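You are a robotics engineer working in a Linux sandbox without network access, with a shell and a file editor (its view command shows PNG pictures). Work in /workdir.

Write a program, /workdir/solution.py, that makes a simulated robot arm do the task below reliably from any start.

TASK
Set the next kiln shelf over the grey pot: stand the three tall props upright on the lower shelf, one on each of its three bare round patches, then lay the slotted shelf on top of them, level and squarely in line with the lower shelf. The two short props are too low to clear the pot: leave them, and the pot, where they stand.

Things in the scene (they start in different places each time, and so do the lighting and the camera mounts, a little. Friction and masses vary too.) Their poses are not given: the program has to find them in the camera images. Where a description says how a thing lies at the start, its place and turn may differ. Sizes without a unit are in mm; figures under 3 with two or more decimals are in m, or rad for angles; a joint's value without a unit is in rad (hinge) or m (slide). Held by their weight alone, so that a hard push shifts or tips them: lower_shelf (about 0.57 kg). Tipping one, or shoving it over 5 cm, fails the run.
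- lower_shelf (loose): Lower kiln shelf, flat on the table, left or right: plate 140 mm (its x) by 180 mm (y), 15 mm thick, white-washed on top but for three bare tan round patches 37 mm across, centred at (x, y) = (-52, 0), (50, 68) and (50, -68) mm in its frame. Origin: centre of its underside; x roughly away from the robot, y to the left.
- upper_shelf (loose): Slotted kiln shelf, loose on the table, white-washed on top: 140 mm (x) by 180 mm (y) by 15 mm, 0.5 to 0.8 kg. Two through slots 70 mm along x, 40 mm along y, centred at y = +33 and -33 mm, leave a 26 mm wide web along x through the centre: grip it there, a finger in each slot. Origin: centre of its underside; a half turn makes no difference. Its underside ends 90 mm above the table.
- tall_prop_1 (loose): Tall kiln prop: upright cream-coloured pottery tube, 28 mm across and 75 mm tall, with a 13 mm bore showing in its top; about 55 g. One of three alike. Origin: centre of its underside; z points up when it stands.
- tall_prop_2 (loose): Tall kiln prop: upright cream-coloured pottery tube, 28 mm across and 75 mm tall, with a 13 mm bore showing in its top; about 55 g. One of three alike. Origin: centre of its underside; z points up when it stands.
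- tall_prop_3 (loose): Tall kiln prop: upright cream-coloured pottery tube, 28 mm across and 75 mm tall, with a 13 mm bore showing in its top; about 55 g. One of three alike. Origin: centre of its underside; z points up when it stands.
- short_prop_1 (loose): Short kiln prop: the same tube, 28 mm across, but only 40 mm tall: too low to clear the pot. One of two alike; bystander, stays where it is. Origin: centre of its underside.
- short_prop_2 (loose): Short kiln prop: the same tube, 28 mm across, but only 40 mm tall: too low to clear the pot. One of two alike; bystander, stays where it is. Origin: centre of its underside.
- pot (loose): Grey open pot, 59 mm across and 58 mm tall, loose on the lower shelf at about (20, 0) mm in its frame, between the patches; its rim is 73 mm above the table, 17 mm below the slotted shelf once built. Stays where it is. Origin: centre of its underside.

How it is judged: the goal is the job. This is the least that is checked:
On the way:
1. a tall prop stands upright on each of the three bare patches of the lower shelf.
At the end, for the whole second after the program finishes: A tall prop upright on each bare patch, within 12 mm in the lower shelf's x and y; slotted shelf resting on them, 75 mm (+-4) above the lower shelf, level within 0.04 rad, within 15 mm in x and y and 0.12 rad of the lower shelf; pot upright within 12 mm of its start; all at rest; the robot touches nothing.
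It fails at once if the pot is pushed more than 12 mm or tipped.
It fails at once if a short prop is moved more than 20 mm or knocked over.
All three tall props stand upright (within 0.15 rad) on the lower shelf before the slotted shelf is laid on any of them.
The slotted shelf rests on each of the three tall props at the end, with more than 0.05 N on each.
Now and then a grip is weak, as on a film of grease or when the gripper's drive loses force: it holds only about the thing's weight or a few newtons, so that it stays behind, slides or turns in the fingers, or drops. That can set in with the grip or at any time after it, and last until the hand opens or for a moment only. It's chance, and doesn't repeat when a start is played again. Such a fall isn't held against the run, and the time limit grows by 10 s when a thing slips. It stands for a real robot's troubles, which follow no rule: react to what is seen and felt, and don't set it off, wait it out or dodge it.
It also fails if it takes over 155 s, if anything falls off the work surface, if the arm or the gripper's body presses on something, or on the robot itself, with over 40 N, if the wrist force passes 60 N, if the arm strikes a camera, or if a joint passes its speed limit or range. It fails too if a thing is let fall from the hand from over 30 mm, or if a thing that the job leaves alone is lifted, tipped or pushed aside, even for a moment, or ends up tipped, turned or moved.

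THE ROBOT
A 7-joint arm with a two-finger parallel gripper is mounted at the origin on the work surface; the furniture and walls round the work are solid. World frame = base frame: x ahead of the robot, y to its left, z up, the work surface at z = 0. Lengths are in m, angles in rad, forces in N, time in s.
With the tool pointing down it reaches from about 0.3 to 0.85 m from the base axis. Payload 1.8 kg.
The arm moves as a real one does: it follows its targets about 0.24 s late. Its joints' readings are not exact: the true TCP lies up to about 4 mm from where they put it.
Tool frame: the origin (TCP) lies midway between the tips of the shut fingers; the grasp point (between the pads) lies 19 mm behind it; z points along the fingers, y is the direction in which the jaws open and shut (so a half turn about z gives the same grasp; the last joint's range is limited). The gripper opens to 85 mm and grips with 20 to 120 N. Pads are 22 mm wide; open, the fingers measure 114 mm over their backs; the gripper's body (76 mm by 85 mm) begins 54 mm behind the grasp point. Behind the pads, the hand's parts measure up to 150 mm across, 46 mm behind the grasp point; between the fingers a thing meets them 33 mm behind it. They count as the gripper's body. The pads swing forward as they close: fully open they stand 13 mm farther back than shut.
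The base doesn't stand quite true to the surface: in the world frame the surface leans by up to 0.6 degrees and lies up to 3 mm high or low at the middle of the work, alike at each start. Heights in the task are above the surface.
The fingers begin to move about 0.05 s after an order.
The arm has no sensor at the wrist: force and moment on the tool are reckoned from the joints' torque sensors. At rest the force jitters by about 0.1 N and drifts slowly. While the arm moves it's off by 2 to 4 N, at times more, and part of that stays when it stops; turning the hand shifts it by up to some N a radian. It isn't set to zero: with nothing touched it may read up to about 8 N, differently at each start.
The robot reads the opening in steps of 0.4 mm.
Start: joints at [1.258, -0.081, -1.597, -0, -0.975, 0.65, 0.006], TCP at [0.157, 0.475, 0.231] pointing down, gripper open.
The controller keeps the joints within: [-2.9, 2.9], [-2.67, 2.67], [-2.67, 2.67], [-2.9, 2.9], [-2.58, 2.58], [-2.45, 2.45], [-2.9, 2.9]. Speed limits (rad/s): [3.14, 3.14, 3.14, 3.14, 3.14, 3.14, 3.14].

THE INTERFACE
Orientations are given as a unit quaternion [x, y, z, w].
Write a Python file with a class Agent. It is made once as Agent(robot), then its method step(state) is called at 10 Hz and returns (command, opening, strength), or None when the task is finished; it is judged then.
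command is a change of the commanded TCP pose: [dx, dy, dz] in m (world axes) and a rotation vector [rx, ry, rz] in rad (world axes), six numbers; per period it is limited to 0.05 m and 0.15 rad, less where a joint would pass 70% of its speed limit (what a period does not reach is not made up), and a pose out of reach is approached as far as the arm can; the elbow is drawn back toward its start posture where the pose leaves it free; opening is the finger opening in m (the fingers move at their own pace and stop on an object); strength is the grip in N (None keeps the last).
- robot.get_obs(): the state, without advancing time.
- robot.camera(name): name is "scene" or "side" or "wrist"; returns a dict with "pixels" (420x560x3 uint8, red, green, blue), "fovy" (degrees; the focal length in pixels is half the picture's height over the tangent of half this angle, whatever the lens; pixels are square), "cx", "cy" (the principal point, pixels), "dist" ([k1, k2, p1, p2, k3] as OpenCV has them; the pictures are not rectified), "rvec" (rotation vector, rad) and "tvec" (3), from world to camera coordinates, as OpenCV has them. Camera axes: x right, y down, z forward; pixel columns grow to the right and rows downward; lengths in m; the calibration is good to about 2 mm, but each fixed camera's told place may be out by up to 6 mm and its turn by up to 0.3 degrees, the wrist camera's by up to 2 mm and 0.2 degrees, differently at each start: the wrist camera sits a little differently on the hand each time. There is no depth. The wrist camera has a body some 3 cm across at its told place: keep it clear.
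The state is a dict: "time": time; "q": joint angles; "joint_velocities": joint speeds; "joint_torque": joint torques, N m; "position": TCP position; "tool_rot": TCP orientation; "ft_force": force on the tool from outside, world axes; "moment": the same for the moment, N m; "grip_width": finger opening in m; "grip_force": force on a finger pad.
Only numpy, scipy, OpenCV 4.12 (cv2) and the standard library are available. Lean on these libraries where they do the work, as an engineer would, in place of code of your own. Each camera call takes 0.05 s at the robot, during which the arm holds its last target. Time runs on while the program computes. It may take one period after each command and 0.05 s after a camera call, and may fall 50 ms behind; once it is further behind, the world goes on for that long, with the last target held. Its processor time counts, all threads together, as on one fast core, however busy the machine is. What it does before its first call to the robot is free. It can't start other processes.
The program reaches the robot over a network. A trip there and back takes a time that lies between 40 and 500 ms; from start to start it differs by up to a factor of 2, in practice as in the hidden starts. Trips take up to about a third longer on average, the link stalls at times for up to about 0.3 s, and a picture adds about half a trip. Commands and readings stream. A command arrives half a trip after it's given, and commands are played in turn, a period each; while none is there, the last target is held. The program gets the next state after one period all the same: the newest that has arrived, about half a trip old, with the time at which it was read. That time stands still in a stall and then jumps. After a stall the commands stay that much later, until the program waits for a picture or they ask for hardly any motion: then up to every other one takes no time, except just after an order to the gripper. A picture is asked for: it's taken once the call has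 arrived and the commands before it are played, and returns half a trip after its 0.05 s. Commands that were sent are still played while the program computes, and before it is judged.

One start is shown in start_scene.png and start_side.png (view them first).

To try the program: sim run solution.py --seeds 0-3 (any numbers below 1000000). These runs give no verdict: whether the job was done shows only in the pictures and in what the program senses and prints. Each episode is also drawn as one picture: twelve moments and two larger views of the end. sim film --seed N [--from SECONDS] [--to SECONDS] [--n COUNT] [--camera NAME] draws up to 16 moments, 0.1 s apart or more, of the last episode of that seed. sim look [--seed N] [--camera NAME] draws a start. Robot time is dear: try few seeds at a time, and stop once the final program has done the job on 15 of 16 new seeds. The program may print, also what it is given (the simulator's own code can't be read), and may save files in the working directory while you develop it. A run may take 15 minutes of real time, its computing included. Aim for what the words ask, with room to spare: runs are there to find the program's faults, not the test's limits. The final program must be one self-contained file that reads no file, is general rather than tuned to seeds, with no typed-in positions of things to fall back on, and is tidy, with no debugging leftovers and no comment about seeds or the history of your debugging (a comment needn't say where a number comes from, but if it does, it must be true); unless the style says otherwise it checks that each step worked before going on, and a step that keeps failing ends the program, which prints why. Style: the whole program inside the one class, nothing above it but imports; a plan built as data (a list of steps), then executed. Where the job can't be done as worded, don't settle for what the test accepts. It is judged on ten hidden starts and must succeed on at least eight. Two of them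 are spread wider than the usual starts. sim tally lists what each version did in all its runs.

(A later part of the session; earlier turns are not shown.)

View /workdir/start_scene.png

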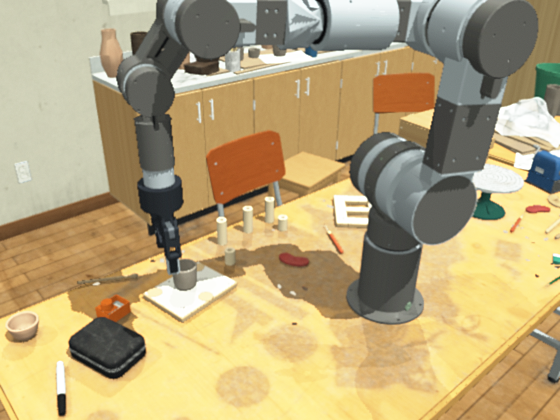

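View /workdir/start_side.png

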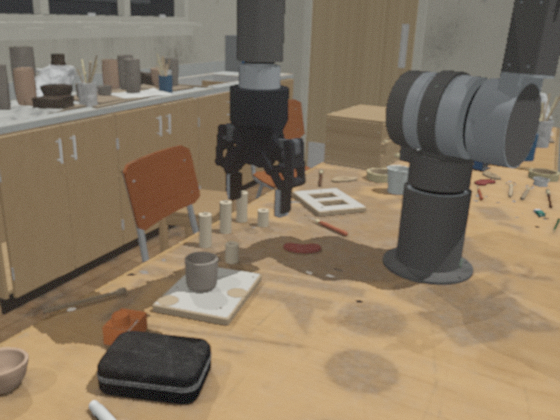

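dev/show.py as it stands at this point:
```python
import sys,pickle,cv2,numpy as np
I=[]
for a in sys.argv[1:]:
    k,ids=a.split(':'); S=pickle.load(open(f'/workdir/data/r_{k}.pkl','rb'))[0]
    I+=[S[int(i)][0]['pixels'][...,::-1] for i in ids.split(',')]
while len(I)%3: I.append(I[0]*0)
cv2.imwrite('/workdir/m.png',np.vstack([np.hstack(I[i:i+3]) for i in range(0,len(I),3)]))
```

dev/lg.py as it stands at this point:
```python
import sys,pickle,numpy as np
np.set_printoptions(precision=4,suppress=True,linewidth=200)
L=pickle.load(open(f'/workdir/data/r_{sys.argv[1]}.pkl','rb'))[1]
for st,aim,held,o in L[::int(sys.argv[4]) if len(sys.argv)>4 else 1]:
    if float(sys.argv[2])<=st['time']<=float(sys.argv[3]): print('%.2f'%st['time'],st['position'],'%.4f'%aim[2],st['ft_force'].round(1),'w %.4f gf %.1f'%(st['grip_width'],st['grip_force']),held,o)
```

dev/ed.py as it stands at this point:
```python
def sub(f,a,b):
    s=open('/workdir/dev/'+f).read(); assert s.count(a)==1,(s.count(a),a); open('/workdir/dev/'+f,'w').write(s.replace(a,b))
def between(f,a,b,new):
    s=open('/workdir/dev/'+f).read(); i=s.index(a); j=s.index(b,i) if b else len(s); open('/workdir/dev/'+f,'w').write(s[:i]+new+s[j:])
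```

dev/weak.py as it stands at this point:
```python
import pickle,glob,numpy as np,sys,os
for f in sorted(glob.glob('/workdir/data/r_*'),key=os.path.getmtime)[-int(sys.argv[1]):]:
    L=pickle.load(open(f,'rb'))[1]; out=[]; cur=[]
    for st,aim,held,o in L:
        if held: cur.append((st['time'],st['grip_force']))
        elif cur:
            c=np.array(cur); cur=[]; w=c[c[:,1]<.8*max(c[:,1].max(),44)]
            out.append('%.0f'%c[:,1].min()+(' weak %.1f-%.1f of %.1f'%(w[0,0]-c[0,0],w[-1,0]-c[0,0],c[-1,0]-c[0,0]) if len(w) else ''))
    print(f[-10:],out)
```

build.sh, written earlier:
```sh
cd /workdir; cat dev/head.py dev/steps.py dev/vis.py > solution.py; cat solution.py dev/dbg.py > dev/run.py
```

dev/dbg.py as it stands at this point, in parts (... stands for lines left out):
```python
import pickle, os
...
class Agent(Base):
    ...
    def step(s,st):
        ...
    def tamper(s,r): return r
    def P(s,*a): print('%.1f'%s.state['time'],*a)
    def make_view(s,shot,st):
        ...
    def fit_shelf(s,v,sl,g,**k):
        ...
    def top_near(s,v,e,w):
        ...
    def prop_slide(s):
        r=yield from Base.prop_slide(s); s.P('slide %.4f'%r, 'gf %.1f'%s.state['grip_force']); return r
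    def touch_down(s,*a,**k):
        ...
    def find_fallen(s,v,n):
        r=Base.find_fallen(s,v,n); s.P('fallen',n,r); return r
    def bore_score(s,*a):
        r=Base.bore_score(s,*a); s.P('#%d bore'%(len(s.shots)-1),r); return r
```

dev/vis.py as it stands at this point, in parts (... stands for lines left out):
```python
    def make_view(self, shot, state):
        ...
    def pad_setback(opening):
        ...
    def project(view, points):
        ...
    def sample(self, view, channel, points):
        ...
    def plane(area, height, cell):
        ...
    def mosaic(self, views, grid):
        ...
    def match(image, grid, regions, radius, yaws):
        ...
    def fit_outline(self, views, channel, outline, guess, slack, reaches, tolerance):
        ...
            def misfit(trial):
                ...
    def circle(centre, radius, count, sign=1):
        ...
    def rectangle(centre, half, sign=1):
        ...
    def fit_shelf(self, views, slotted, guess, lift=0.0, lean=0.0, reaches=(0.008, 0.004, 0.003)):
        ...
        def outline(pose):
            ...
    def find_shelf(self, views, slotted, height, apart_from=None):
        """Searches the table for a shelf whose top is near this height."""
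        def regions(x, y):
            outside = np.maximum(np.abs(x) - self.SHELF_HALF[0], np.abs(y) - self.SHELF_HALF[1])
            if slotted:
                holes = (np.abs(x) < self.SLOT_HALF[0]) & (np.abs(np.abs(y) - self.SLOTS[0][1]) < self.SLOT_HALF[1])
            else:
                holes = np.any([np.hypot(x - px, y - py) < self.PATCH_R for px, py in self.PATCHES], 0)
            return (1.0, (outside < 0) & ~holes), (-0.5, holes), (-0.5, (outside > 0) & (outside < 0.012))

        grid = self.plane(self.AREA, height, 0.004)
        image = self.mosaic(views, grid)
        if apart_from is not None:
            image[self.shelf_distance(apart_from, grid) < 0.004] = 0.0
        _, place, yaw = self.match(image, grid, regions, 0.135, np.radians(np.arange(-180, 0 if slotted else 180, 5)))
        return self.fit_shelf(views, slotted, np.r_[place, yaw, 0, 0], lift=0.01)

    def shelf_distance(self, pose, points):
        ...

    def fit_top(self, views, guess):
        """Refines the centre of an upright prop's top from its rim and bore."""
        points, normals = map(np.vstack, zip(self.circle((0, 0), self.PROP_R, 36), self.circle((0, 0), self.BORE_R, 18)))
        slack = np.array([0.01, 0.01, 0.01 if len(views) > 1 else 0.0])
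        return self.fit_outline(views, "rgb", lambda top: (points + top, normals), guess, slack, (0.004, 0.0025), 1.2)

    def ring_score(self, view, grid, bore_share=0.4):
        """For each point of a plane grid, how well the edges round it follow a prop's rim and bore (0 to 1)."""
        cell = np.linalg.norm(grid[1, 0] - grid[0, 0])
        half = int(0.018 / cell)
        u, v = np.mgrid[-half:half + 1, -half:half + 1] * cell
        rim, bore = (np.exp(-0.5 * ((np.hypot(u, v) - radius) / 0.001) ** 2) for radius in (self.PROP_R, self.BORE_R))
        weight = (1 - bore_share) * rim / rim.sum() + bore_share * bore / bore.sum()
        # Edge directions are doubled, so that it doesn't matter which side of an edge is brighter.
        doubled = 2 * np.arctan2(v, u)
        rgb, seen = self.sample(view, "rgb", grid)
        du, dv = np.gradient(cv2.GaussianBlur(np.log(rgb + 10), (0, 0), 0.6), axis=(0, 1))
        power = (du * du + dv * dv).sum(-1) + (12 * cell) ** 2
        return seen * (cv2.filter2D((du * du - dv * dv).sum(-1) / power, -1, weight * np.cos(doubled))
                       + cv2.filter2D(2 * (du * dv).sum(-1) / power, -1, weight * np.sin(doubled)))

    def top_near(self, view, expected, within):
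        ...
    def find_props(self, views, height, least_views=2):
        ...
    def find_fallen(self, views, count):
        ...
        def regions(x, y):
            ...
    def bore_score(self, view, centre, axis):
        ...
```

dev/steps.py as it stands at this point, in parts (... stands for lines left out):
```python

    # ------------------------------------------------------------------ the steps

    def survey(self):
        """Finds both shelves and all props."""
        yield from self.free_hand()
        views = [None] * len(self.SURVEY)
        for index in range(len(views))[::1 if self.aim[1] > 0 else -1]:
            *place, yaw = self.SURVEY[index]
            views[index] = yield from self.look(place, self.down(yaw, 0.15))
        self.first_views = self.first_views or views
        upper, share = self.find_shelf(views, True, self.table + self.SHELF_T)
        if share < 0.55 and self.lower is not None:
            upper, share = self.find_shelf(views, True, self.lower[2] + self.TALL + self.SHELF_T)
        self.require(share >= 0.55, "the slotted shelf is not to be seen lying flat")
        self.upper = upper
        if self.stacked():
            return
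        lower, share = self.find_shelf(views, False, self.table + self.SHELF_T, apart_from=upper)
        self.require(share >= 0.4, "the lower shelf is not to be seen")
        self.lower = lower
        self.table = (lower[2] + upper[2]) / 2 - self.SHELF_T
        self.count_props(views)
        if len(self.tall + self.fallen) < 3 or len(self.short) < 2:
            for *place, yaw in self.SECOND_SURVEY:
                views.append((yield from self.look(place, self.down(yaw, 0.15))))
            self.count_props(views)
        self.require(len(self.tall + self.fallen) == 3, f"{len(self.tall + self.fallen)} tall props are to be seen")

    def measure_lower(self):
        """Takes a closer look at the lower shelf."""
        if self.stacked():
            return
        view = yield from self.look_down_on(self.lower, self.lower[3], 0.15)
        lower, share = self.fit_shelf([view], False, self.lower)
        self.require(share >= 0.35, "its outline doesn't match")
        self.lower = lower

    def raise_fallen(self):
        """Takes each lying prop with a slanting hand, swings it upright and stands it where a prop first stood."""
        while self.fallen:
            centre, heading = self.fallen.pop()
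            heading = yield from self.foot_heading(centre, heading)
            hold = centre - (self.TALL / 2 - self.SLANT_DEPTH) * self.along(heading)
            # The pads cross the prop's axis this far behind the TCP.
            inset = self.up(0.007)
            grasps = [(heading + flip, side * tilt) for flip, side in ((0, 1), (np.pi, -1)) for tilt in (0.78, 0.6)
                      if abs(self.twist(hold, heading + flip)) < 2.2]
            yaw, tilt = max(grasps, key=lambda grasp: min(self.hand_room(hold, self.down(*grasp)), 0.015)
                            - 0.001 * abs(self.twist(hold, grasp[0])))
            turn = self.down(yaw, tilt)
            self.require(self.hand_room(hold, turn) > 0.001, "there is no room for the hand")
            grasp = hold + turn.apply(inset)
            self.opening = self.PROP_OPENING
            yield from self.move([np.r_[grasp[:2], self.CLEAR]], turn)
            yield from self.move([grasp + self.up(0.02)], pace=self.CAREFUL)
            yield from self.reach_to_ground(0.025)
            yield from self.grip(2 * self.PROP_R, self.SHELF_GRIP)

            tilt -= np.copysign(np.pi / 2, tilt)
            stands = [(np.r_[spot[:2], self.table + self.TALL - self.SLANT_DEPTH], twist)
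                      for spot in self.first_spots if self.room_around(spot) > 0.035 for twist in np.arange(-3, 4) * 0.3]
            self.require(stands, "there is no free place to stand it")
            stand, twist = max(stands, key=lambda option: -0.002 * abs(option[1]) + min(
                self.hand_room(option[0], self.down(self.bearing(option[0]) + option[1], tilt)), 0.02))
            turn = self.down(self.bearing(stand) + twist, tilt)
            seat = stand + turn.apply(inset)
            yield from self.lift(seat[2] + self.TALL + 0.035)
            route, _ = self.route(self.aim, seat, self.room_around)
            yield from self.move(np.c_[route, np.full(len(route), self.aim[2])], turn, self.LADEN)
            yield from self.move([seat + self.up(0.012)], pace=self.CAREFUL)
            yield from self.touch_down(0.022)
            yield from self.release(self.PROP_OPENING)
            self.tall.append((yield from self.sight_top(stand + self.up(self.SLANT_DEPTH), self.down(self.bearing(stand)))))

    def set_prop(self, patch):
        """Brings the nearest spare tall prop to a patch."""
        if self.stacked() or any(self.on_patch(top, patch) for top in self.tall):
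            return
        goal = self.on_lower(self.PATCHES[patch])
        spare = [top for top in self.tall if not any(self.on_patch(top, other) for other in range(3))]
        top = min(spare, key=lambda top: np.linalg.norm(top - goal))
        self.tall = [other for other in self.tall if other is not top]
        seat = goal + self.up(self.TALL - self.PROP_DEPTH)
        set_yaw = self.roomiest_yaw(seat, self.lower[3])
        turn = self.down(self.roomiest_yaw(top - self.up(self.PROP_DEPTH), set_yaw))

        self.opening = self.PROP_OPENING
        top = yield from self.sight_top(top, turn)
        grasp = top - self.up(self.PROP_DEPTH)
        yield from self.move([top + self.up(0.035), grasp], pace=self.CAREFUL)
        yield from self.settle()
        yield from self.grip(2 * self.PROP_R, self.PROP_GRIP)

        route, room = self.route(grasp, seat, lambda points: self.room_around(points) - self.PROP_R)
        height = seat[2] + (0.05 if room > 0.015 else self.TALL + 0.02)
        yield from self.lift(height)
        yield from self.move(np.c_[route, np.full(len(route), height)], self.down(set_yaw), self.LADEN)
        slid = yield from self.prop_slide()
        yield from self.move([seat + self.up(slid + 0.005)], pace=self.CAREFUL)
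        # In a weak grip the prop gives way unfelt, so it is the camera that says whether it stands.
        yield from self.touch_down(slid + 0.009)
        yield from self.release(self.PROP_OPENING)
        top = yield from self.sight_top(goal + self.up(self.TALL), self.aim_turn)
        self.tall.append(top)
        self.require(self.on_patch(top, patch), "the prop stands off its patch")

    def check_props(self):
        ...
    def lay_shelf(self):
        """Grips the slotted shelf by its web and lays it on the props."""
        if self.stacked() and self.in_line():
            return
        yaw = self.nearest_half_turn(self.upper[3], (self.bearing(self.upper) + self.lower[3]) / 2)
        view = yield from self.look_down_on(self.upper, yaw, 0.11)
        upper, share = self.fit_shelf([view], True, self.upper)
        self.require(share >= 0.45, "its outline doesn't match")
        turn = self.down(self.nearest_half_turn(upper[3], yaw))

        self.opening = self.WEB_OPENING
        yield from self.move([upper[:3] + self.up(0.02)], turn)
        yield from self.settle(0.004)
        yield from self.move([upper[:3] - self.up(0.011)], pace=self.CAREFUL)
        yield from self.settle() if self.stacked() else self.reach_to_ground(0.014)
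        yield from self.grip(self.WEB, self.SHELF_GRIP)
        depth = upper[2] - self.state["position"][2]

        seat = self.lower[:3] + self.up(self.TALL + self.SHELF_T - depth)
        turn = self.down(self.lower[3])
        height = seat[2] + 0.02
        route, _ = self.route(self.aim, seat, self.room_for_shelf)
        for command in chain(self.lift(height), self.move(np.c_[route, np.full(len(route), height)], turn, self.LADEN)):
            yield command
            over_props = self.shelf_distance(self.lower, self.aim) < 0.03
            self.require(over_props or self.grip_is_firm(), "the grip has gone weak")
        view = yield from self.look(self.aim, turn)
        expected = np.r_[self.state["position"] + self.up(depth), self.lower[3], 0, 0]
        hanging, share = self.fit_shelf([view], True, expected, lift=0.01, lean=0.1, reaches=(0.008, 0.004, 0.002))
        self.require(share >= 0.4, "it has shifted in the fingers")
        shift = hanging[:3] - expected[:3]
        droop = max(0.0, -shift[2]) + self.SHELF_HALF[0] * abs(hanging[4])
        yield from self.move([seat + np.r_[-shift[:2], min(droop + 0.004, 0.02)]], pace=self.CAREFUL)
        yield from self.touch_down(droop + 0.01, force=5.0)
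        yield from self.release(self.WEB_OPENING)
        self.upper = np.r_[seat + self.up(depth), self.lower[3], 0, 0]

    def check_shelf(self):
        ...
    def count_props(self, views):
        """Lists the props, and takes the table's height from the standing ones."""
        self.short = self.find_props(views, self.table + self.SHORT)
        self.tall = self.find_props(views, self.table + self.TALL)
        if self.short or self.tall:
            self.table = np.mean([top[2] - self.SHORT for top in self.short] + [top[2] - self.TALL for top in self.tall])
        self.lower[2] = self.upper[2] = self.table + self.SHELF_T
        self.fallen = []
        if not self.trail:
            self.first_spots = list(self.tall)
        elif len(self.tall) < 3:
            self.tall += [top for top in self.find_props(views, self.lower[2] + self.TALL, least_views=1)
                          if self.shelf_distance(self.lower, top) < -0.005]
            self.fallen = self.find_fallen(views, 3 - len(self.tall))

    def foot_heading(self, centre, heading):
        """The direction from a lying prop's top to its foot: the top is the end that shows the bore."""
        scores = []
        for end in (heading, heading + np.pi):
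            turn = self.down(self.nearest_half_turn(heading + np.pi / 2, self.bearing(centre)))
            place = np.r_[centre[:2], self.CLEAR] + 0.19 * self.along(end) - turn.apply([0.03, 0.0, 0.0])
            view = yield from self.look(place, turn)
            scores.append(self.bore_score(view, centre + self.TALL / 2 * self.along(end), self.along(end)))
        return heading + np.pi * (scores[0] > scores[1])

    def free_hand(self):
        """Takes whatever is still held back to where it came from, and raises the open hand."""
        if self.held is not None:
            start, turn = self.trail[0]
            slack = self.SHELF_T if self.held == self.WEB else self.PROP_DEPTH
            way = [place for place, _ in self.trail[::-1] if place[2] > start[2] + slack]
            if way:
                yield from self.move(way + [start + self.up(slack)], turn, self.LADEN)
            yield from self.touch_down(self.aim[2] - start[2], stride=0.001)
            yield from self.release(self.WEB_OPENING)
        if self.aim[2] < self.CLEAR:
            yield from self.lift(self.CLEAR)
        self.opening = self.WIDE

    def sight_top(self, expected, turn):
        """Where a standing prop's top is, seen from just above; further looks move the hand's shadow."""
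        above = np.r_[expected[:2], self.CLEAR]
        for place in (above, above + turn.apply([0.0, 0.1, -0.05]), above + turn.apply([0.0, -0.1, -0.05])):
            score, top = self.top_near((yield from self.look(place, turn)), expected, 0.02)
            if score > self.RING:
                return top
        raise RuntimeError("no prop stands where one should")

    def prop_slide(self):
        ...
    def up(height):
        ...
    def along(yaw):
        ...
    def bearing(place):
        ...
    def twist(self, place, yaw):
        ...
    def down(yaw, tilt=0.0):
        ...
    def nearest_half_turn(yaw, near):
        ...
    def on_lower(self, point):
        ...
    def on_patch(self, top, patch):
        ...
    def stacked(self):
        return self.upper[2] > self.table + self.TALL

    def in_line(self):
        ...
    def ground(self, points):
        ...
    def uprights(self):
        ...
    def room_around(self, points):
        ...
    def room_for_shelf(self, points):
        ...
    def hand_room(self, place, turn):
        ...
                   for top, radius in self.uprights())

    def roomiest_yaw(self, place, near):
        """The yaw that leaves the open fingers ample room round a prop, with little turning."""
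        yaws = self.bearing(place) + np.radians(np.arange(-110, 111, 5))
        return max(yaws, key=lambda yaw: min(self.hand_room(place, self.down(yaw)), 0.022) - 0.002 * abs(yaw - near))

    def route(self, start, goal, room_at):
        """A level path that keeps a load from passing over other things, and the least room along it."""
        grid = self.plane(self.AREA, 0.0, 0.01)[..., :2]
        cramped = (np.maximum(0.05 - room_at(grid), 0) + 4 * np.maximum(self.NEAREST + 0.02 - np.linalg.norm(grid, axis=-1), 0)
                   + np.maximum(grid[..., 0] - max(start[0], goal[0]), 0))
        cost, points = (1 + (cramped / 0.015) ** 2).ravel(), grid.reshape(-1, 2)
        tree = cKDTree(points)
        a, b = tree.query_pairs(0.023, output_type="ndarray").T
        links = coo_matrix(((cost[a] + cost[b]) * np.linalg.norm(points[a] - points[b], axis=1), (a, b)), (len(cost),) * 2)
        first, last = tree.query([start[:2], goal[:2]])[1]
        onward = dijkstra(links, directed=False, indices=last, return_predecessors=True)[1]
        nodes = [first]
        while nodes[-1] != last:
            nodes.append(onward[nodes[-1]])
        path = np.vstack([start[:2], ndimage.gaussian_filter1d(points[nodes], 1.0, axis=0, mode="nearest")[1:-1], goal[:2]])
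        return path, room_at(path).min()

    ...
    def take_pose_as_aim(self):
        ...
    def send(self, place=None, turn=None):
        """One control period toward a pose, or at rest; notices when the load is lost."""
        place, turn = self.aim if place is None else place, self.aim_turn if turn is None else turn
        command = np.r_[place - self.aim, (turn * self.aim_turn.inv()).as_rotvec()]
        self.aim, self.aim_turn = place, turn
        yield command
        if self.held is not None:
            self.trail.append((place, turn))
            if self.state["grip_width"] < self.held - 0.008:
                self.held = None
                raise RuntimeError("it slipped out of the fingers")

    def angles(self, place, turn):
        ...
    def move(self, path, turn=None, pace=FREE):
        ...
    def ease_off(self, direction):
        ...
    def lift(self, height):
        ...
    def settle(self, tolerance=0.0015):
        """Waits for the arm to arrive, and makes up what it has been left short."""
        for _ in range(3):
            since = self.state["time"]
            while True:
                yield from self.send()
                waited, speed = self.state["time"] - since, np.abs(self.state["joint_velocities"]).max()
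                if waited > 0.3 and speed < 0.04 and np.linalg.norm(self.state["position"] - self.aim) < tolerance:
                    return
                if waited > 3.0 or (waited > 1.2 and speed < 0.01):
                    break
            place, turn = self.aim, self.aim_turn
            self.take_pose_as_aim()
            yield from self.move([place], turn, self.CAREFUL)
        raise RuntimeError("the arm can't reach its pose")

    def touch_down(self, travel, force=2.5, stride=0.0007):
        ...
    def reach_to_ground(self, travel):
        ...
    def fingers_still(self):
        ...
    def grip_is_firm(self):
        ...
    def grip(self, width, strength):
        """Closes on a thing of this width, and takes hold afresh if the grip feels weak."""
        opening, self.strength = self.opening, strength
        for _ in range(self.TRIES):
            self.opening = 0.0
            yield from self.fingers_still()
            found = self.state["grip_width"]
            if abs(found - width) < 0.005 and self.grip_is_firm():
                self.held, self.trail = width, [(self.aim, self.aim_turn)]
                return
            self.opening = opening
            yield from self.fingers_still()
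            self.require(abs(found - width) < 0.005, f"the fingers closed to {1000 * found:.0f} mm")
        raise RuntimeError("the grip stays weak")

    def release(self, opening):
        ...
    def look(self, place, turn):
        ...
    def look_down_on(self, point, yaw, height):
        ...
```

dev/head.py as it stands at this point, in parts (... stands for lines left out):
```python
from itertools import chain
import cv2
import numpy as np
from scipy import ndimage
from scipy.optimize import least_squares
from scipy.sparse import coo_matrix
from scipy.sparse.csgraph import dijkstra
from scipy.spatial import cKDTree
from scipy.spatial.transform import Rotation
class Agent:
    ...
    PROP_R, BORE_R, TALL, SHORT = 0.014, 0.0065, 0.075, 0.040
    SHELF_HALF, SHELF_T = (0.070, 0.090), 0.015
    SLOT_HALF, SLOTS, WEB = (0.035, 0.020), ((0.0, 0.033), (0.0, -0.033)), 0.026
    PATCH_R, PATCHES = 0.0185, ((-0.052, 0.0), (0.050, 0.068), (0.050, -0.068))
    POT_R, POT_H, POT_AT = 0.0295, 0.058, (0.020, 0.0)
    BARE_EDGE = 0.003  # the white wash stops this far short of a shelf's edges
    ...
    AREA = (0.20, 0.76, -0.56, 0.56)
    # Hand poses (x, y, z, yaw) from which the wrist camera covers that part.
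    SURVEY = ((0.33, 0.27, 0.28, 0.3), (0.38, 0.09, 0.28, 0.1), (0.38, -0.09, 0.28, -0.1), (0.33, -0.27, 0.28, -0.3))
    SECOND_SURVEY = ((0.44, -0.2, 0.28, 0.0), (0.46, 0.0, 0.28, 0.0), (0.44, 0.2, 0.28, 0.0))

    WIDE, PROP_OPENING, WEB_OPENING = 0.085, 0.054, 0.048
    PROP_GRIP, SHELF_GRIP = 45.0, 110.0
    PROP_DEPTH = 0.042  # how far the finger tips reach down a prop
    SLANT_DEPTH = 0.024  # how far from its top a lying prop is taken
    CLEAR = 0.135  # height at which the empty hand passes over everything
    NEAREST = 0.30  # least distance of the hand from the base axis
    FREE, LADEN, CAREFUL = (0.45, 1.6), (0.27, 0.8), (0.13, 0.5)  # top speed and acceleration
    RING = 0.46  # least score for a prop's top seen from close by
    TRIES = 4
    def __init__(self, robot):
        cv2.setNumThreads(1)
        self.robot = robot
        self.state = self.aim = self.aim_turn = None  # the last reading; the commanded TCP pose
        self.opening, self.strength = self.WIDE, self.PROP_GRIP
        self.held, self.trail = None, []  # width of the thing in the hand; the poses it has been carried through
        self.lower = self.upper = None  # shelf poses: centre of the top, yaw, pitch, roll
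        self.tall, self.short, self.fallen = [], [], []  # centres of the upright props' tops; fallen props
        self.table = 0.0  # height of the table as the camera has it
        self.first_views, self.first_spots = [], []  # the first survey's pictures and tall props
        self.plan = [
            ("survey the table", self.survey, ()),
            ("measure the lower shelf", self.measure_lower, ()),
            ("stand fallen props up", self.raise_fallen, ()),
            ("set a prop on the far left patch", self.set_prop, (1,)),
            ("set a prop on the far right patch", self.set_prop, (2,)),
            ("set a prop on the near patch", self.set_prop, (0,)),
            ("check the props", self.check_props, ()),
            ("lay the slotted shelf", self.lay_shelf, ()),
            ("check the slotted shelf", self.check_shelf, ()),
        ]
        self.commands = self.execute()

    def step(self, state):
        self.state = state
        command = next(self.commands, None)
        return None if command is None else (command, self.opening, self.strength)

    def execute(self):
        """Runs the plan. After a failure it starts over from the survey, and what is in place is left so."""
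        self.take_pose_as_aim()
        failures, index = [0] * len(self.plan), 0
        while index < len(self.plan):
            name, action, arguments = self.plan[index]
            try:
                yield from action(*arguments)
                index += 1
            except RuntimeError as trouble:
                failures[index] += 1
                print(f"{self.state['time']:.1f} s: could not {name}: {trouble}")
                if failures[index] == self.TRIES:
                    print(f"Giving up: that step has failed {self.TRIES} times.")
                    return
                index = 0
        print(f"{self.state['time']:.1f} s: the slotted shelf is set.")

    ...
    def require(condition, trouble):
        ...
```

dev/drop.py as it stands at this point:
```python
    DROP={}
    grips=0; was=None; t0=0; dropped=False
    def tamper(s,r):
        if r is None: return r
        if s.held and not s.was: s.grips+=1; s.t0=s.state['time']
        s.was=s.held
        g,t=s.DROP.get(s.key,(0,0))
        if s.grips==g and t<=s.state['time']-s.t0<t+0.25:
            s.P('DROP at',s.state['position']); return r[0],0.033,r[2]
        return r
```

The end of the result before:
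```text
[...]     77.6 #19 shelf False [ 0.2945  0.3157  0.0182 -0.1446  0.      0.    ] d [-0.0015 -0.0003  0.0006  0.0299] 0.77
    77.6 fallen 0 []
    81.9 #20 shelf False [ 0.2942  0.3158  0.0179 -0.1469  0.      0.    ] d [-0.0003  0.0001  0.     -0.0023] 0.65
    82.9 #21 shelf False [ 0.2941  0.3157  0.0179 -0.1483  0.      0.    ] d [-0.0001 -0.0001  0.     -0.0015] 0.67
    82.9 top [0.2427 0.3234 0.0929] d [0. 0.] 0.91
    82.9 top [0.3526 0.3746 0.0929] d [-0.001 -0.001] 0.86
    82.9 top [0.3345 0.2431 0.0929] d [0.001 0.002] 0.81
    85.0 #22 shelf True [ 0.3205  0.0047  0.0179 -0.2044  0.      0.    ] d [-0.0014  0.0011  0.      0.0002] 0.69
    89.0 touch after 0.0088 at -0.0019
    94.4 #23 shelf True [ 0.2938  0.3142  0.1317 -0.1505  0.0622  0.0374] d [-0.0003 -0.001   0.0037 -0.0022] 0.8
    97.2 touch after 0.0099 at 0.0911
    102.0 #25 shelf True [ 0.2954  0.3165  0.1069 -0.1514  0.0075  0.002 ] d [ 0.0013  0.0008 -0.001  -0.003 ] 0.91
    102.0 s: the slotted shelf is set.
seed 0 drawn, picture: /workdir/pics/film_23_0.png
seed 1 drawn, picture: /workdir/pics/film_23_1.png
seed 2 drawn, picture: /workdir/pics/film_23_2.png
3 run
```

```bash
cd /workdir; python3 dev/show.py 0.1587:13,17,18 0.2013:17,22,23; sim film --seed 1 --from 62 --to 87 --n 16 --camera side; python3 dev/lg.py 0.1587 61 88 4
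```

View /workdir/m.png

```text
picture: /workdir/pics/part_0_1.png
61.05 [ 0.354  -0.2298  0.134 ] 0.1350 [-4.7 -4.5 -0.7] w 0.0848 gf 0.0 None 0.085
61.45 [ 0.3569 -0.2539  0.1351] 0.1350 [-5.2 -4.4 -1.8] w 0.0848 gf 0.0 None 0.054
62.08 [ 0.3567 -0.2559  0.1352] 0.1350 [-5.4 -4.2 -1.3] w 0.0561 gf 0.0 None 0.054
62.49 [ 0.3564 -0.238   0.1364] 0.1350 [-4.7 -4.5 -2.1] w 0.0540 gf 0.0 None 0.054
62.89 [ 0.3522 -0.2002  0.1383] 0.1350 [-6.3 -1.6 -3.7] w 0.0540 gf 0.0 None 0.054
63.29 [ 0.3446 -0.152   0.1359] 0.1350 [-6.2 -1.4 -2.5] w 0.0540 gf 0.0 None 0.054
63.69 [ 0.3386 -0.1115  0.1307] 0.1350 [-8.   0.1 -2. ] w 0.0540 gf 0.0 None 0.054
64.09 [ 0.3343 -0.0807  0.1279] 0.1330 [-6.6  2.  -3.6] w 0.0540 gf 0.0 None 0.054
64.49 [ 0.3349 -0.0687  0.128 ] 0.0964 [-7.8  1.2 -0.9] w 0.0540 gf 0.0 None 0.054
64.89 [ 0.3377 -0.0658  0.1002] 0.0485 [-6.6  4.1 -2.4] w 0.0540 gf 0.0 None 0.054
65.29 [ 0.3368 -0.0663  0.0526] 0.0324 [-6.9  4.5 -3.3] w 0.0540 gf 0.0 None 0.054
65.69 [ 0.3363 -0.0673  0.0312] 0.0324 [-8.7  5.4 -3.2] w 0.0540 gf 0.0 None 0.054
66.09 [ 0.3345 -0.0691  0.028 ] 0.0324 [-8.3  2.8 -4. ] w 0.0540 gf 0.0 None 0.054
66.49 [ 0.3362 -0.068   0.0295] 0.0324 [-8.5  3.  -3.7] w 0.0540 gf 0.0 None 0.054
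66.89 [ 0.3365 -0.0675  0.0297] 0.0324 [-8.5  3.7 -4.1] w 0.0540 gf 0.0 None 0.054
67.29 [ 0.3367 -0.0675  0.0298] 0.0324 [-8.7  3.5 -3.8] w 0.0540 gf 0.0 None 0.054
67.69 [ 0.3362 -0.0674  0.0295] 0.0324 [-8.6  3.2 -4.3] w 0.0540 gf 0.0 None 0.054
68.09 [ 0.3362 -0.0673  0.0295] 0.0324 [-8.4  3.3 -4.2] w 0.0540 gf 0.0 None 0.054
68.49 [ 0.3362 -0.0673  0.0295] 0.0309 [-8.4  3.4 -4.4] w 0.0540 gf 0.0 None 0.054
68.89 [ 0.3344 -0.0636  0.0304] 0.0324 [-9.6  2.7 -4. ] w 0.0540 gf 0.0 None 0.054
69.29 [ 0.337  -0.0562  0.032 ] 0.0324 [-8.3  2.  -1.8] w 0.0540 gf 0.0 None 0.054
69.69 [ 0.3381 -0.0553  0.0322] 0.0296 [-8.5  1.8 -2. ] w 0.0540 gf 0.0 None 0.054
70.09 [ 0.338  -0.0555  0.0299] 0.0268 [-8.4  2.  -2.5] w 0.0540 gf 0.0 None 0.054
70.49 [ 0.3378 -0.0558  0.0273] 0.0240 [-8.1  2.3 -3. ] w 0.0540 gf 0.0 None 0.054
70.89 [ 0.3374 -0.0564  0.0248] 0.0212 [-7.8  2.9 -3.8] w 0.0540 gf 0.0 None 0.054
71.29 [ 0.3377 -0.0559  0.0218] 0.0184 [-7.9  2.7 -4.3] w 0.0540 gf 0.0 None 0.054
71.69 [ 0.3379 -0.0556  0.0189] 0.0156 [-6.5  2.9 -4.4] w 0.0540 gf 0.0 None 0.054
72.08 [ 0.338  -0.0555  0.0161] 0.0128 [-6.5  3.7 -4.1] w 0.0540 gf 0.0 None 0.054
72.49 [ 0.338  -0.0555  0.0132] 0.0100 [-7.1  4.  -3. ] w 0.0540 gf 0.0 None 0.054
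72.89 [ 0.338  -0.0554  0.0104] 0.0072 [-6.9  3.6 -2.4] w 0.0540 gf 0.0 None 0.054
73.29 [ 0.338  -0.0553  0.0076] 0.0044 [-7.3  3.3 -2.4] w 0.0540 gf 0.0 None 0.054
73.69 [ 0.338  -0.0556  0.0053] 0.0082 [-8.1  6.5  0.5] w 0.0540 gf 2.0 None 0.054
74.08 [ 0.3381 -0.0556  0.0053] 0.0082 [-9.6  6.1  0.3] w 0.0540 gf 2.0 None 0.054
74.49 [ 0.3388 -0.0558  0.008 ] 0.0082 [-7.5  3.9 -4.1] w 0.0540 gf 0.0 None 0.0
74.89 [ 0.3381 -0.0563  0.0086] 0.0082 [-7.3  3.7 -2.2] w 0.0238 gf 107.8 None 0.0
75.29 [ 0.3377 -0.0563  0.0086] 0.0132 [-7.2  3.6 -1.7] w 0.0238 gf 107.8 0.028 0.0
75.69 [ 0.3378 -0.0557  0.012 ] 0.0572 [-7.3  3.9 -3.9] w 0.0238 gf 108.0 0.028 0.0
76.08 [ 0.3385 -0.0554  0.0488] 0.1328 [-8.6  3.7 -6.1] w 0.0238 gf 108.0 0.028 0.0
76.49 [ 0.3388 -0.0552  0.1217] 0.1595 [-6.7  4.2 -4.2] w 0.0238 gf 108.0 0.028 0.0
76.89 [ 0.3375 -0.055   0.1559] 0.1595 [-6.8  3.3 -4.4] w 0.0238 gf 108.0 0.028 0.0
77.29 [ 0.3401 -0.0442  0.1612] 0.1595 [-7.5  3.  -4.7] w 0.0238 gf 107.9 0.028 0.0
77.69 [ 0.3399 -0.025   0.1611] 0.1595 [-8.6  1.  -3.2] w 0.0238 gf 107.9 0.028 0.0
78.09 [ 0.3325 -0.0006  0.1561] 0.1595 [-8.6 -0.1 -4. ] w 0.0238 gf 107.9 0.028 0.0
78.49 [0.3349 0.0344 0.1584] 0.1595 [-7.6 -1.6 -0.5] w 0.0238 gf 107.9 0.028 0.0
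78.89 [0.3479 0.0674 0.1601] 0.1595 [-6.9 -2.3 -0.5] w 0.0238 gf 107.9 0.028 0.0
79.29 [0.3735 0.0885 0.1603] 0.1595 [-3.4 -3.2 -1.2] w 0.0238 gf 107.9 0.028 0.0
79.69 [0.399  0.1048 0.1591] 0.1595 [-2.  -3.2 -0.7] w 0.0238 gf 108.0 0.028 0.0
80.09 [0.4176 0.1142 0.1577] 0.1595 [-2.4 -3.1 -0.2] w 0.0238 gf 108.0 0.028 0.0
80.49 [0.4281 0.119  0.1586] 0.1341 [-0.2 -2.7 -1.5] w 0.0238 gf 108.0 0.028 0.0
80.89 [0.4317 0.1201 0.1404] 0.0869 [-0.1 -1.6 -0.8] w 0.0238 gf 108.0 0.028 0.0
81.29 [0.4297 0.1197 0.0937] 0.0615 [-0.5 -4.6  0.3] w 0.0238 gf 108.0 0.028 0.0
81.69 [0.4296 0.1195 0.0649] 0.0615 [-1.4 -1.4 -0.8] w 0.0238 gf 108.0 0.028 0.0
82.09 [0.4301 0.1196 0.0615] 0.0587 [-1.1 -1.4 -0.4] w 0.0238 gf 108.0 0.028 0.0
82.49 [0.4301 0.1196 0.0586] 0.0559 [-1.4 -1.9 -1.3] w 0.0238 gf 108.0 0.028 0.0
82.89 [0.4297 0.1195 0.0562] 0.0531 [-1.6 -1.5 -0.3] w 0.0238 gf 108.0 0.028 0.0
83.29 [0.4297 0.1195 0.0535] 0.0503 [ 0.1 -1.7 -1.5] w 0.0238 gf 108.0 0.028 0.0
83.69 [0.4288 0.1192 0.0533] 0.0533 [ 1.  -1.6  6.8] w 0.0238 gf 108.6 None 0.054
84.08 [0.4286 0.1192 0.0511] 0.0533 [-0.7 -2.8 -1.5] w 0.0540 gf 0.0 None 0.054
84.49 [0.4296 0.1196 0.0527] 0.0568 [-1.  -3.  -1.6] w 0.0540 gf 0.0 None 0.054
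84.89 [0.4311 0.1201 0.0566] 0.0834 [-1.7 -2.5 -1.3] w 0.0540 gf 0.0 None 0.054
85.29 [0.4517 0.1259 0.0792] 0.1320 [-2.1 -2.4 -0.9] w 0.0540 gf 0.0 None 0.054
85.69 [0.4577 0.1275 0.1247] 0.1350 [-1.2 -2.3 -0.9] w 0.0540 gf 0.0 None 0.054
86.09 [0.456  0.1271 0.1354] 0.1350 [-1.7 -3.  -0.5] w 0.0540 gf 0.0 None 0.054
86.49 [0.4499 0.1254 0.1381] 0.1350 [-3.5 -3.6 -0.7] w 0.0540 gf 0.0 None 0.054
86.89 [0.4413 0.1231 0.1401] 0.1350 [-3.1 -3.8 -1.4] w 0.0540 gf 0.0 None 0.054
87.29 [0.4349 0.1213 0.1405] 0.1350 [-5.2 -5.2  0.4] w 0.0540 gf 0.0 None 0.054
87.93 [0.4341 0.1209 0.135 ] 0.1350 [-4.8 -3.7  0.9] w 0.0540 gf 0.0 None 0.054
```

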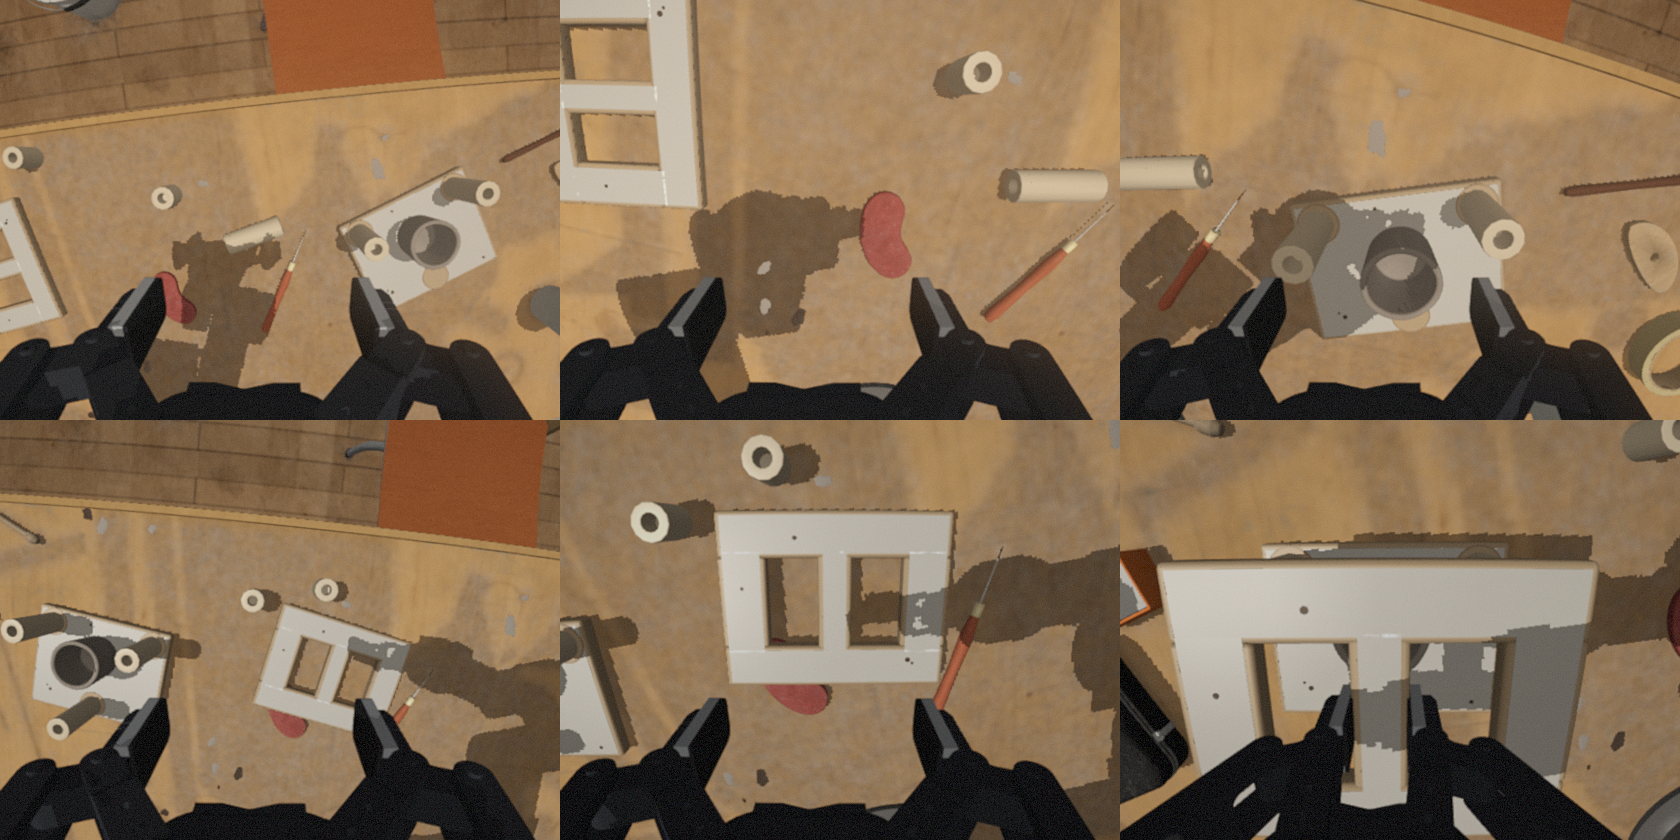

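```bash
cd /workdir/dev; python3 - <<'E'
from ed import *
between('vis.py',"\n    def bore_score",None,"")
sub('vis.py',"grid, bore_share=0.4):","grid):")
sub('vis.py',"(1 - bore_share) * rim / rim.sum() + bore_share * bore","0.6 * rim / rim.sum() + 0.4 * bore")
sub('vis.py',"""        return self.fit_shelf(views, slotted, np.r_[place, yaw, 0, 0], lift=0.01)
""","""        flat = self.fit_shelf(views, slotted, np.r_[place, yaw, 0, 0], lift=0.01)
        if slotted and self.trail:
            # Once dropped, it may lean on something.
            leaning = self.fit_shelf(views, True, flat[0], lift=0.01, lean=0.1)
            if np.hypot(*leaning[0][4:]) > 0.05 and leaning[1] >= flat[1]:
                return leaning
        return flat
""")
between('dbg.py',"    def bore_score",None,'''    def send(s,*a):
        yield from Base.send(s,*a)
        if s.held==0.028:
            p=s.state['position']
            s.minroom=min([s.minroom]+[np.linalg.norm(p[:2]-t[:2])-r-.014 for t,r in s.uprights() if t[2]>p[2]-.035])
    minroom=1
''')
sub('dbg.py',"'gf %.1f'%s.state['grip_force']);","'gf %.1f'%s.state['grip_force'],'room %.3f'%s.minroom); s.minroom=1;")
between('steps.py',"    def foot_heading","    def sight_top","")
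sub('steps.py','''    def survey(self):
        """Finds both shelves and all props."""
        yield from self.free_hand()
''','''    def free_hand(self):
        """Takes whatever is still held back to where it came from, and raises the open hand."""
        if self.held is not None:
            start, turn = self.trail[0]
            may_have_slid = self.SHELF_T if self.held == self.WEB else self.PROP_DEPTH
            yield from self.move([np.r_[place[:2], self.aim[2]] for place, _ in self.trail[::-1]], turn, self.LADEN)
            yield from self.move([start + self.up(min(may_have_slid, self.aim[2] - start[2]))], pace=self.CAREFUL)
            yield from self.touch_down(may_have_slid)
            yield from self.release(self.WEB_OPENING)
        if self.aim[2] < self.CLEAR:
            yield from self.lift(self.CLEAR)
        self.opening = self.WIDE

    def survey(self):
        """Finds both shelves and all props."""
''')
sub('head.py',"""            ("survey the table",""","""            ("free the hand", self.free_hand, ()),
            ("survey the table",""")
sub('head.py',"it starts over from the survey, and","it starts over, and")
sub('steps.py',"""        self.lower = lower
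        self.table = (lower[2] + upper[2]) / 2 - self.SHELF_T
""","""        if self.lower is None or np.linalg.norm((lower - self.lower)[:2]) > 0.003 or abs(lower[3] - self.lower[3]) > 0.02:
            self.lower, self.lower_measured = lower, False
            self.table = lower[2] - self.SHELF_T
""")
sub('steps.py','''lower shelf."""
        if self.stacked():''','''lower shelf."""
        if self.lower_measured:''')
sub('steps.py',"""doesn't match")
        self.lower = lower
""","""doesn't match")
        self.lower, self.lower_measured = lower, True
""")
sub('head.py',"        self.tall, self.short, self.fallen","        self.lower_measured = False\n        self.tall, self.short, self.fallen")
sub('steps.py',"""        self.lower[2] = self.upper[2] = self.table + self.SHELF_T
""","""        self.lower[2] = self.table + self.SHELF_T
        if self.upper[2] < self.lower[2] + 0.004:
            self.upper[2] = self.lower[2]
""")
between('steps.py',"            centre, heading = self.fallen.pop()","            yield from self.reach_to_ground(0.025)",'''            hold, yaw, tilt = self.slanting_grasp(*self.fallen.pop())
            turn = self.down(yaw, tilt)
            self.require(self.hand_room(hold, turn) > 0.001, "there is no room for the hand")
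            inset = self.up(0.007)  # the pads cross the prop's axis this far behind the TCP
            grasp = hold + turn.apply(inset)
            self.opening = self.PROP_OPENING
            yield from self.move([np.r_[grasp[:2], self.CLEAR]], turn)
            yield from self.settle(0.003)
            yield from self.move([grasp + self.up(0.014)], pace=self.CAREFUL)
''')
sub('steps.py',"""            yield from self.move([seat + self.up(0.012)]""","""            yield from self.settle(0.004)
            yield from self.move([seat + self.up(0.012)]""")
sub('steps.py',"    def route(self",'''    def slanting_grasp(self, centre, axis):
        """Point, yaw and tilt for taking a lying prop near one end, the fingers slanting toward the other."""
        # A prop topples the way it was being carried, which tells which end was its top.
        carried = self.trail[-1][0] - self.trail[max(-len(self.trail), -12)][0]
        options = []
        for to_foot in (axis, axis + np.pi):
            hold = centre - (self.TALL / 2 - self.SLANT_DEPTH) * self.along(to_foot)
            for yaw, tilt in ((to_foot, 0.78), (to_foot, 0.6), (to_foot + np.pi, -0.78), (to_foot + np.pi, -0.6)):
                twist, room = abs(self.twist(hold, yaw)), min(self.hand_room(hold, self.down(yaw, tilt)), 0.012)
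                if twist < 2.2:
                    options.append((room - 0.001 * twist - 0.006 * (carried @ self.along(to_foot) > 0), hold, yaw, tilt))
        return max(options, key=lambda option: option[0])[1:]

    def route(self''')
sub('steps.py',"room > 0.015 else","room > 0.022 else")
sub('steps.py',"turn = self.down(self.nearest_half_turn(upper[3], yaw))",'turn = Rotation.from_euler("ZYX", upper[3:]) * self.down(self.nearest_half_turn(0.0, yaw - upper[3]))')
sub('steps.py',"""        droop = max(0.0, -shift[2]) + self.SHELF_HALF[0] * abs(hanging[4])
        yield from self.move([seat + np.r_[-shift[:2], min(droop + 0.004, 0.02)]], pace=self.CAREFUL)
        yield from self.touch_down(droop + 0.01, force=5.0)
""","""        if abs(hanging[4]) > 0.03:
            turn = self.down(self.lower[3], hanging[4])
        yield from self.move([seat - shift + self.up(0.004)], turn, self.CAREFUL)
        yield from self.touch_down(0.014, force=5.0)
""")
sub('steps.py',"speed < 0.01)","speed < 0.025)")
sub('steps.py',"""            if abs(found - width) < 0.005 and self.grip_is_firm():""","""            fits = width - self.PAD_GIVE < found < width + 0.003
            if fits and self.grip_is_firm():""")
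sub('steps.py',"self.require(abs(found - width) < 0.005,","self.require(fits,")
sub('steps.py',"self.held - 0.008","self.held - self.PAD_GIVE")
sub('head.py',"    PROP_DEPTH =","    PAD_GIVE = 0.009  # an opening this far below a thing's width means that it is not between the pads\n    PROP_DEPTH =")
sub('head.py',"""        command = next(""","""        if state["time"] > self.DEADLINE and self.stacked() and self.held is None and self.aim[2] >= self.CLEAR:
            print("Stopping: the slotted shelf is laid, but there is no time left to check it.")
            return None
        command = next(""")
sub('head.py',"    TRIES = 4","    TRIES, DEADLINE = 4, 151.0")
sub('steps.py',"return self.upper[2] > self.table + self.TALL","return self.upper is not None and self.upper[2] > self.table + self.TALL")
sub('drop.py',"g,t=s.DROP.get(s.key,(0,0))","g,t,*w=s.DROP.get(s.key,(0,0))\n        if w: return (r[0],r[1],20) if s.grips==g and s.held and s.state['time']-s.t0>t else r")
E
cd ..; sh dev/build.sh; (cat dev/run.py dev/drop.py; echo "    DROP={'1.7070':(4,2.8,1),'5.3334':(4,6.3),'0.2265':(1,2.2),'0.5676':(3,3.6),'1.0132':(2,3.6)}") > dev/rund.py; sim run dev/rund.py --seeds 3-7 | grep -vE " top |shelf False"; python3 dev/weak.py 5
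```

```text
seed 3: ran (75.77 s, 1.27 s of it while the program computed)
  peaks (forces smoothed over 0.04 s; joint_speed as a share of its limit): {'wrist_N': 14.22, 'joint_speed': 0.64}
  printed:
    key 1.7070
    8.2 #3 shelf True [ 0.3311  0.3228  0.0208 -0.8143  0.      0.    ] d [-0.0009 -0.0012  0.0058 -0.029 ] 0.99
    18.0 slide 0.0060 gf 44.2 room 0.032
    21.2 touch after 0.0107 at 0.0516
    31.9 slide 0.0060 gf 16.9 room 0.024
    35.6 touch after 0.0119 at 0.0504
    46.7 slide 0.0030 gf 44.2 room 0.030
    49.5 touch after 0.0081 at 0.0512
    56.0 #15 shelf True [ 0.3306  0.3212  0.0183 -0.8128  0.      0.    ] d [-0.0005 -0.0017  0.      0.0015] 0.87
    59.8 touch after 0.0084 at -0.0011
    67.3 #16 shelf True [ 0.3712 -0.2569  0.1263  0.1504  0.0023 -0.0161] d [-0.0011  0.0004 -0.002   0.0027] 0.85
    69.8 touch after 0.0070 at 0.0925
    74.4 #18 shelf True [ 0.3734 -0.2575  0.1058  0.1496  0.008   0.0035] d [ 0.0009 -0.     -0.0025  0.0019] 0.91
    74.4 s: the slotted shelf is set.
seed 4: ran (78.18 s, 1.12 s of it while the program computed)
  peaks (forces smoothed over 0.04 s; joint_speed as a share of its limit): {'wrist_N': 19.58, 'joint_speed': 0.47}
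  printed:
    key 5.3334
    8.9 #3 shelf True [ 0.3845 -0.2836  0.0173 -1.361   0.      0.    ] d [0.0005 0.0004 0.0023 0.0352] 1.0
    20.2 slide 0.0060 gf 44.2 room 0.032
    23.5 touch after 0.0107 at 0.0489
    34.3 slide 0.0030 gf 44.2 room 0.029
    37.1 touch after 0.0071 at 0.0495
    48.6 slide 0.0030 gf 44.2 room 0.029
    51.4 touch after 0.0071 at 0.0495
    58.1 #15 shelf True [ 0.3823 -0.2852  0.0156 -1.3645  0.      0.    ] d [-0.0021 -0.0017  0.     -0.0035] 0.92
    62.0 touch after 0.0067 at -0.0021
    69.9 #16 shelf True [ 0.3671  0.247   0.1236 -0.1467  0.0053  0.0092] d [-0.0018 -0.0009 -0.003   0.001 ] 0.86
    71.0 DROP at [0.3708 0.2494 0.1021]
    71.1 DROP at [0.3706 0.2493 0.1019]
    71.2 DROP at [0.3706 0.2493 0.1018]
    71.4 touch after -0.0011 at 0.1017
    76.7 #18 shelf True [ 0.3696  0.2498  0.1042 -0.1435  0.0138 -0.01  ] d [ 0.0017  0.0009 -0.0014  0.0041] 0.97
    76.7 s: the slotted shelf is set.
seed 5: ran (116.77 s, 3.46 s of it while the program computed)
  peaks (forces smoothed over 0.04 s; joint_speed as a share of its limit): {'wrist_N': 17.05, 'joint_speed': 0.58}
  printed:
    key 0.2265
    8.2 #3 shelf True [ 0.3896  0.2602  0.0185 -3.1588  0.      0.    ] d [ 0.0016  0.0002  0.0035 -0.0172] 1.0
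    17.5 DROP at [ 0.4798 -0.191   0.0989]
    17.6 DROP at [ 0.4801 -0.1964  0.0988]
    18.0 slide 0.0420 gf 0.0 room 0.032
    18.1 s: could not set a prop on the far left patch: it slipped out of the fingers
    25.8 #10 shelf True [ 0.3895  0.2603  0.0184 -3.1581  0.      0.    ] d [ 0.0015  0.0003  0.0024 -0.0165] 1.0
    25.8 #10 shelf True [ 0.3896  0.2603  0.0182 -3.1576 -0.007   0.0135] d [ 0.      0.     -0.0003  0.0005] 0.99
    25.8 fallen 1 [(array([ 0.454 , -0.136 ,  0.0151]), np.float64(2.0943951023931953))]
    35.2 touch after 0.0174 at 0.0059
    46.2 touch after 0.0086 at 0.0515
    58.5 slide 0.0060 gf 44.2 room 0.022
    61.6 touch after 0.0110 at 0.0491
    73.8 slide 0.0030 gf 44.2 room 0.031
    76.8 touch after 0.0081 at 0.0490
    88.1 slide 0.0030 gf 44.2 room 0.030
    90.9 touch after 0.0082 at 0.0489
    97.1 #22 shelf True [ 0.3894  0.2605  0.0161 -3.1564  0.      0.    ] d [-0.0001  0.0002  0.      0.0017] 0.84
    100.7 touch after 0.0066 at -0.0015
    108.4 #23 shelf True [ 0.4286 -0.2682  0.1243 -0.0318  0.0055 -0.0171] d [-0.0009  0.0003 -0.0018  0.0008] 0.83
    110.8 touch after 0.0069 at 0.0920
    115.3 #25 shelf True [ 0.431  -0.2697  0.1041 -0.0327  0.01    0.004 ] d [ 0.0014 -0.0012 -0.002  -0.0001] 0.94
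    115.3 s: the slotted shelf is set.
seed 6: ran (173.31 s, 5.64 s of it while the program computed)
  peaks (forces smoothed over 0.04 s; joint_speed as a share of its limit): {'wrist_N': 18.61, 'joint_speed': 0.57}
  printed:
    key 0.5676
    8.7 #3 shelf True [ 0.421  -0.2767  0.0204 -3.1603  0.      0.    ] d [ 0.001  -0.0007  0.0054 -0.0188] 0.99
    22.2 slide 0.0030 gf 44.2 room 0.026
    25.0 touch after 0.0070 at 0.0527
    36.0 slide 0.0030 gf 44.2 room 0.030
    38.8 touch after 0.0073 at 0.0525
    49.8 DROP at [0.2538 0.2994 0.1015]
    49.9 DROP at [0.2561 0.3102 0.1016]
    50.0 DROP at [0.2578 0.3167 0.1014]
    50.5 slide 0.0420 gf 0.0 room 0.029
    50.6 s: could not set a prop on the near patch: it slipped out of the fingers
    58.7 #16 shelf True [ 0.421  -0.2766  0.0207 -3.1616  0.      0.    ] d [ 0.001  -0.0006  0.0019 -0.02  ] 0.98
    58.7 #16 shelf True [ 0.4211 -0.2767  0.0202 -3.16   -0.0075 -0.0198] d [ 0.0001 -0.0001 -0.0004  0.0016] 0.99
    58.7 fallen 1 [(array([0.252, 0.266, 0.033]), np.float64(1.4660765716752369))]
    69.8 touch after 0.0223 at 0.0197
    80.4 touch after 0.0032 at 0.0589
    92.0 slide 0.0030 gf 44.2 room 0.027
    94.8 touch after 0.0069 at 0.0531
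    102.6 #22 shelf True [ 0.4216 -0.2767  0.019  -3.1555  0.      0.    ] d [ 0.0006 -0.0002  0.      0.0061] 0.76
    107.1 touch after 0.0103 at -0.0023
    110.5 s: could not lay the slotted shelf: the grip has gone weak
    114.1 touch after 0.0072 at 0.0096
    123.9 #26 shelf True [ 0.4226 -0.2783  0.0206 -3.1554  0.      0.    ] d [-0.0014 -0.0023  0.0016 -0.0138] 0.97
    123.9 #26 shelf True [ 0.4227 -0.2783  0.0202 -3.155  -0.0048 -0.0221] d [ 0.0001  0.     -0.0004  0.0004] 1.0
    123.9 fallen 0 []
    130.2 #28 shelf True [ 0.4233 -0.2781  0.0189 -3.1564  0.      0.    ] d [ 0.0007  0.0002  0.     -0.001 ] 0.73
    135.2 touch after 0.0102 at -0.0022
    136.9 s: could not lay the slotted shelf: the grip has gone weak
    138.4 touch after -0.0010 at 0.0034
    148.1 #32 shelf True [ 0.4233 -0.2795  0.0209 -3.1588  0.      0.    ] d [-0.0007  0.0005  0.002  -0.0172] 0.99
    148.1 #32 shelf True [ 0.4233 -0.2798  0.0202 -3.1575 -0.0053 -0.0206] d [ 0.     -0.0002 -0.0007  0.0013] 0.99
    148.1 fallen 0 []
    154.6 #34 shelf True [ 0.4239 -0.2797  0.0189 -3.1568  0.      0.    ] d [ 0.0007 -0.0002  0.      0.002 ] 0.78
    159.6 touch after 0.0101 at -0.0023
    167.2 #35 shelf True [ 0.3126  0.326   0.127   0.0337  0.0057 -0.0127] d [-0.0011 -0.0001 -0.003   0.0039] 0.88
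    170.0 touch after 0.0061 at 0.0939
    Stopping: the slotted shelf is laid, but there is no time left to check it.
seed 7: ran (131.27 s, 2.7 s of it while the program computed)
  peaks (forces smoothed over 0.04 s; joint_speed as a share of its limit): {'wrist_N': 16.61, 'joint_speed': 0.54}
  printed:
    key 1.0132
    8.8 #3 shelf True [ 0.3832  0.2769  0.0196 -1.5418  0.      0.    ] d [-0.0008  0.0009  0.0046  0.029 ] 0.99
    19.9 slide 0.0060 gf 44.2 room 0.023
    23.3 touch after 0.0114 at 0.0507
    34.0 DROP at [ 0.3684 -0.2387  0.1024]
    34.1 DROP at [ 0.3773 -0.2591  0.1024]
    34.6 s: could not set a prop on the far right patch: it slipped out of the fingers
    42.9 #12 shelf True [ 0.3831  0.277   0.0194 -1.5412  0.      0.    ] d [-0.0009  0.001   0.0014  0.0296] 0.98
    42.9 #12 shelf True [ 0.3831  0.277   0.0192 -1.5413 -0.0109 -0.001 ] d [-0.      0.     -0.0002 -0.    ] 0.98
    42.9 fallen 1 [(array([ 0.398, -0.362,  0.017]), np.float64(1.4660765716752369))]
    53.6 touch after 0.0214 at 0.0046
    65.8 touch after 0.0134 at 0.0476
    83.9 slide 0.0060 gf 44.1 room 0.026
    87.2 touch after 0.0111 at 0.0509
    99.2 slide 0.0030 gf 44.2 room 0.030
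    102.4 touch after 0.0088 at 0.0501
    109.4 #21 shelf True [ 0.3831  0.2782  0.018  -1.5391  0.      0.    ] d [-0.      0.0012  0.      0.0022] 0.83
    113.4 touch after 0.0083 at -0.0013
    121.6 #22 shelf True [ 0.4334 -0.2235  0.1265 -0.0632  0.0018  0.0199] d [-0.0012  0.     -0.0025 -0.0007] 0.87
    124.7 touch after 0.0076 at 0.0933
    129.8 #24 shelf True [ 0.4361 -0.2239  0.1056 -0.064   0.0052  0.0033] d [ 0.0025  0.0007 -0.0024 -0.0015] 0.83
    129.8 s: the slotted shelf is set.
seed 3 drawn, picture: /workdir/pics/film_28_3.png
seed 4 drawn, picture: /workdir/pics/film_28_4.png
seed 5 drawn, picture: /workdir/pics/film_28_5.png
seed 6 drawn, picture: /workdir/pics/film_28_6.png
seed 7 drawn, picture: /workdir/pics/film_28_7.png
5 run
1.7070.pkl ['44', '17 weak 1.8-7.8 of 7.8', '44', '110']
5.3334.pkl ['44', '44', '44', '0 weak 6.6-6.6 of 6.6']
0.2265.pkl ['0 weak 2.5-2.6 of 2.6', '108', '44', '44', '44', '108']
0.5676.pkl ['44', '44', '0 weak 3.9-4.0 of 4.0', '108', '44', '50 weak 0.7-0.9 of 4.3', '35 weak 0.1-1.5 of 1.5', '108']
1.0132.pkl ['44', '0 weak 4.0-4.2 of 4.2', '108', '44', '44', '109']
```

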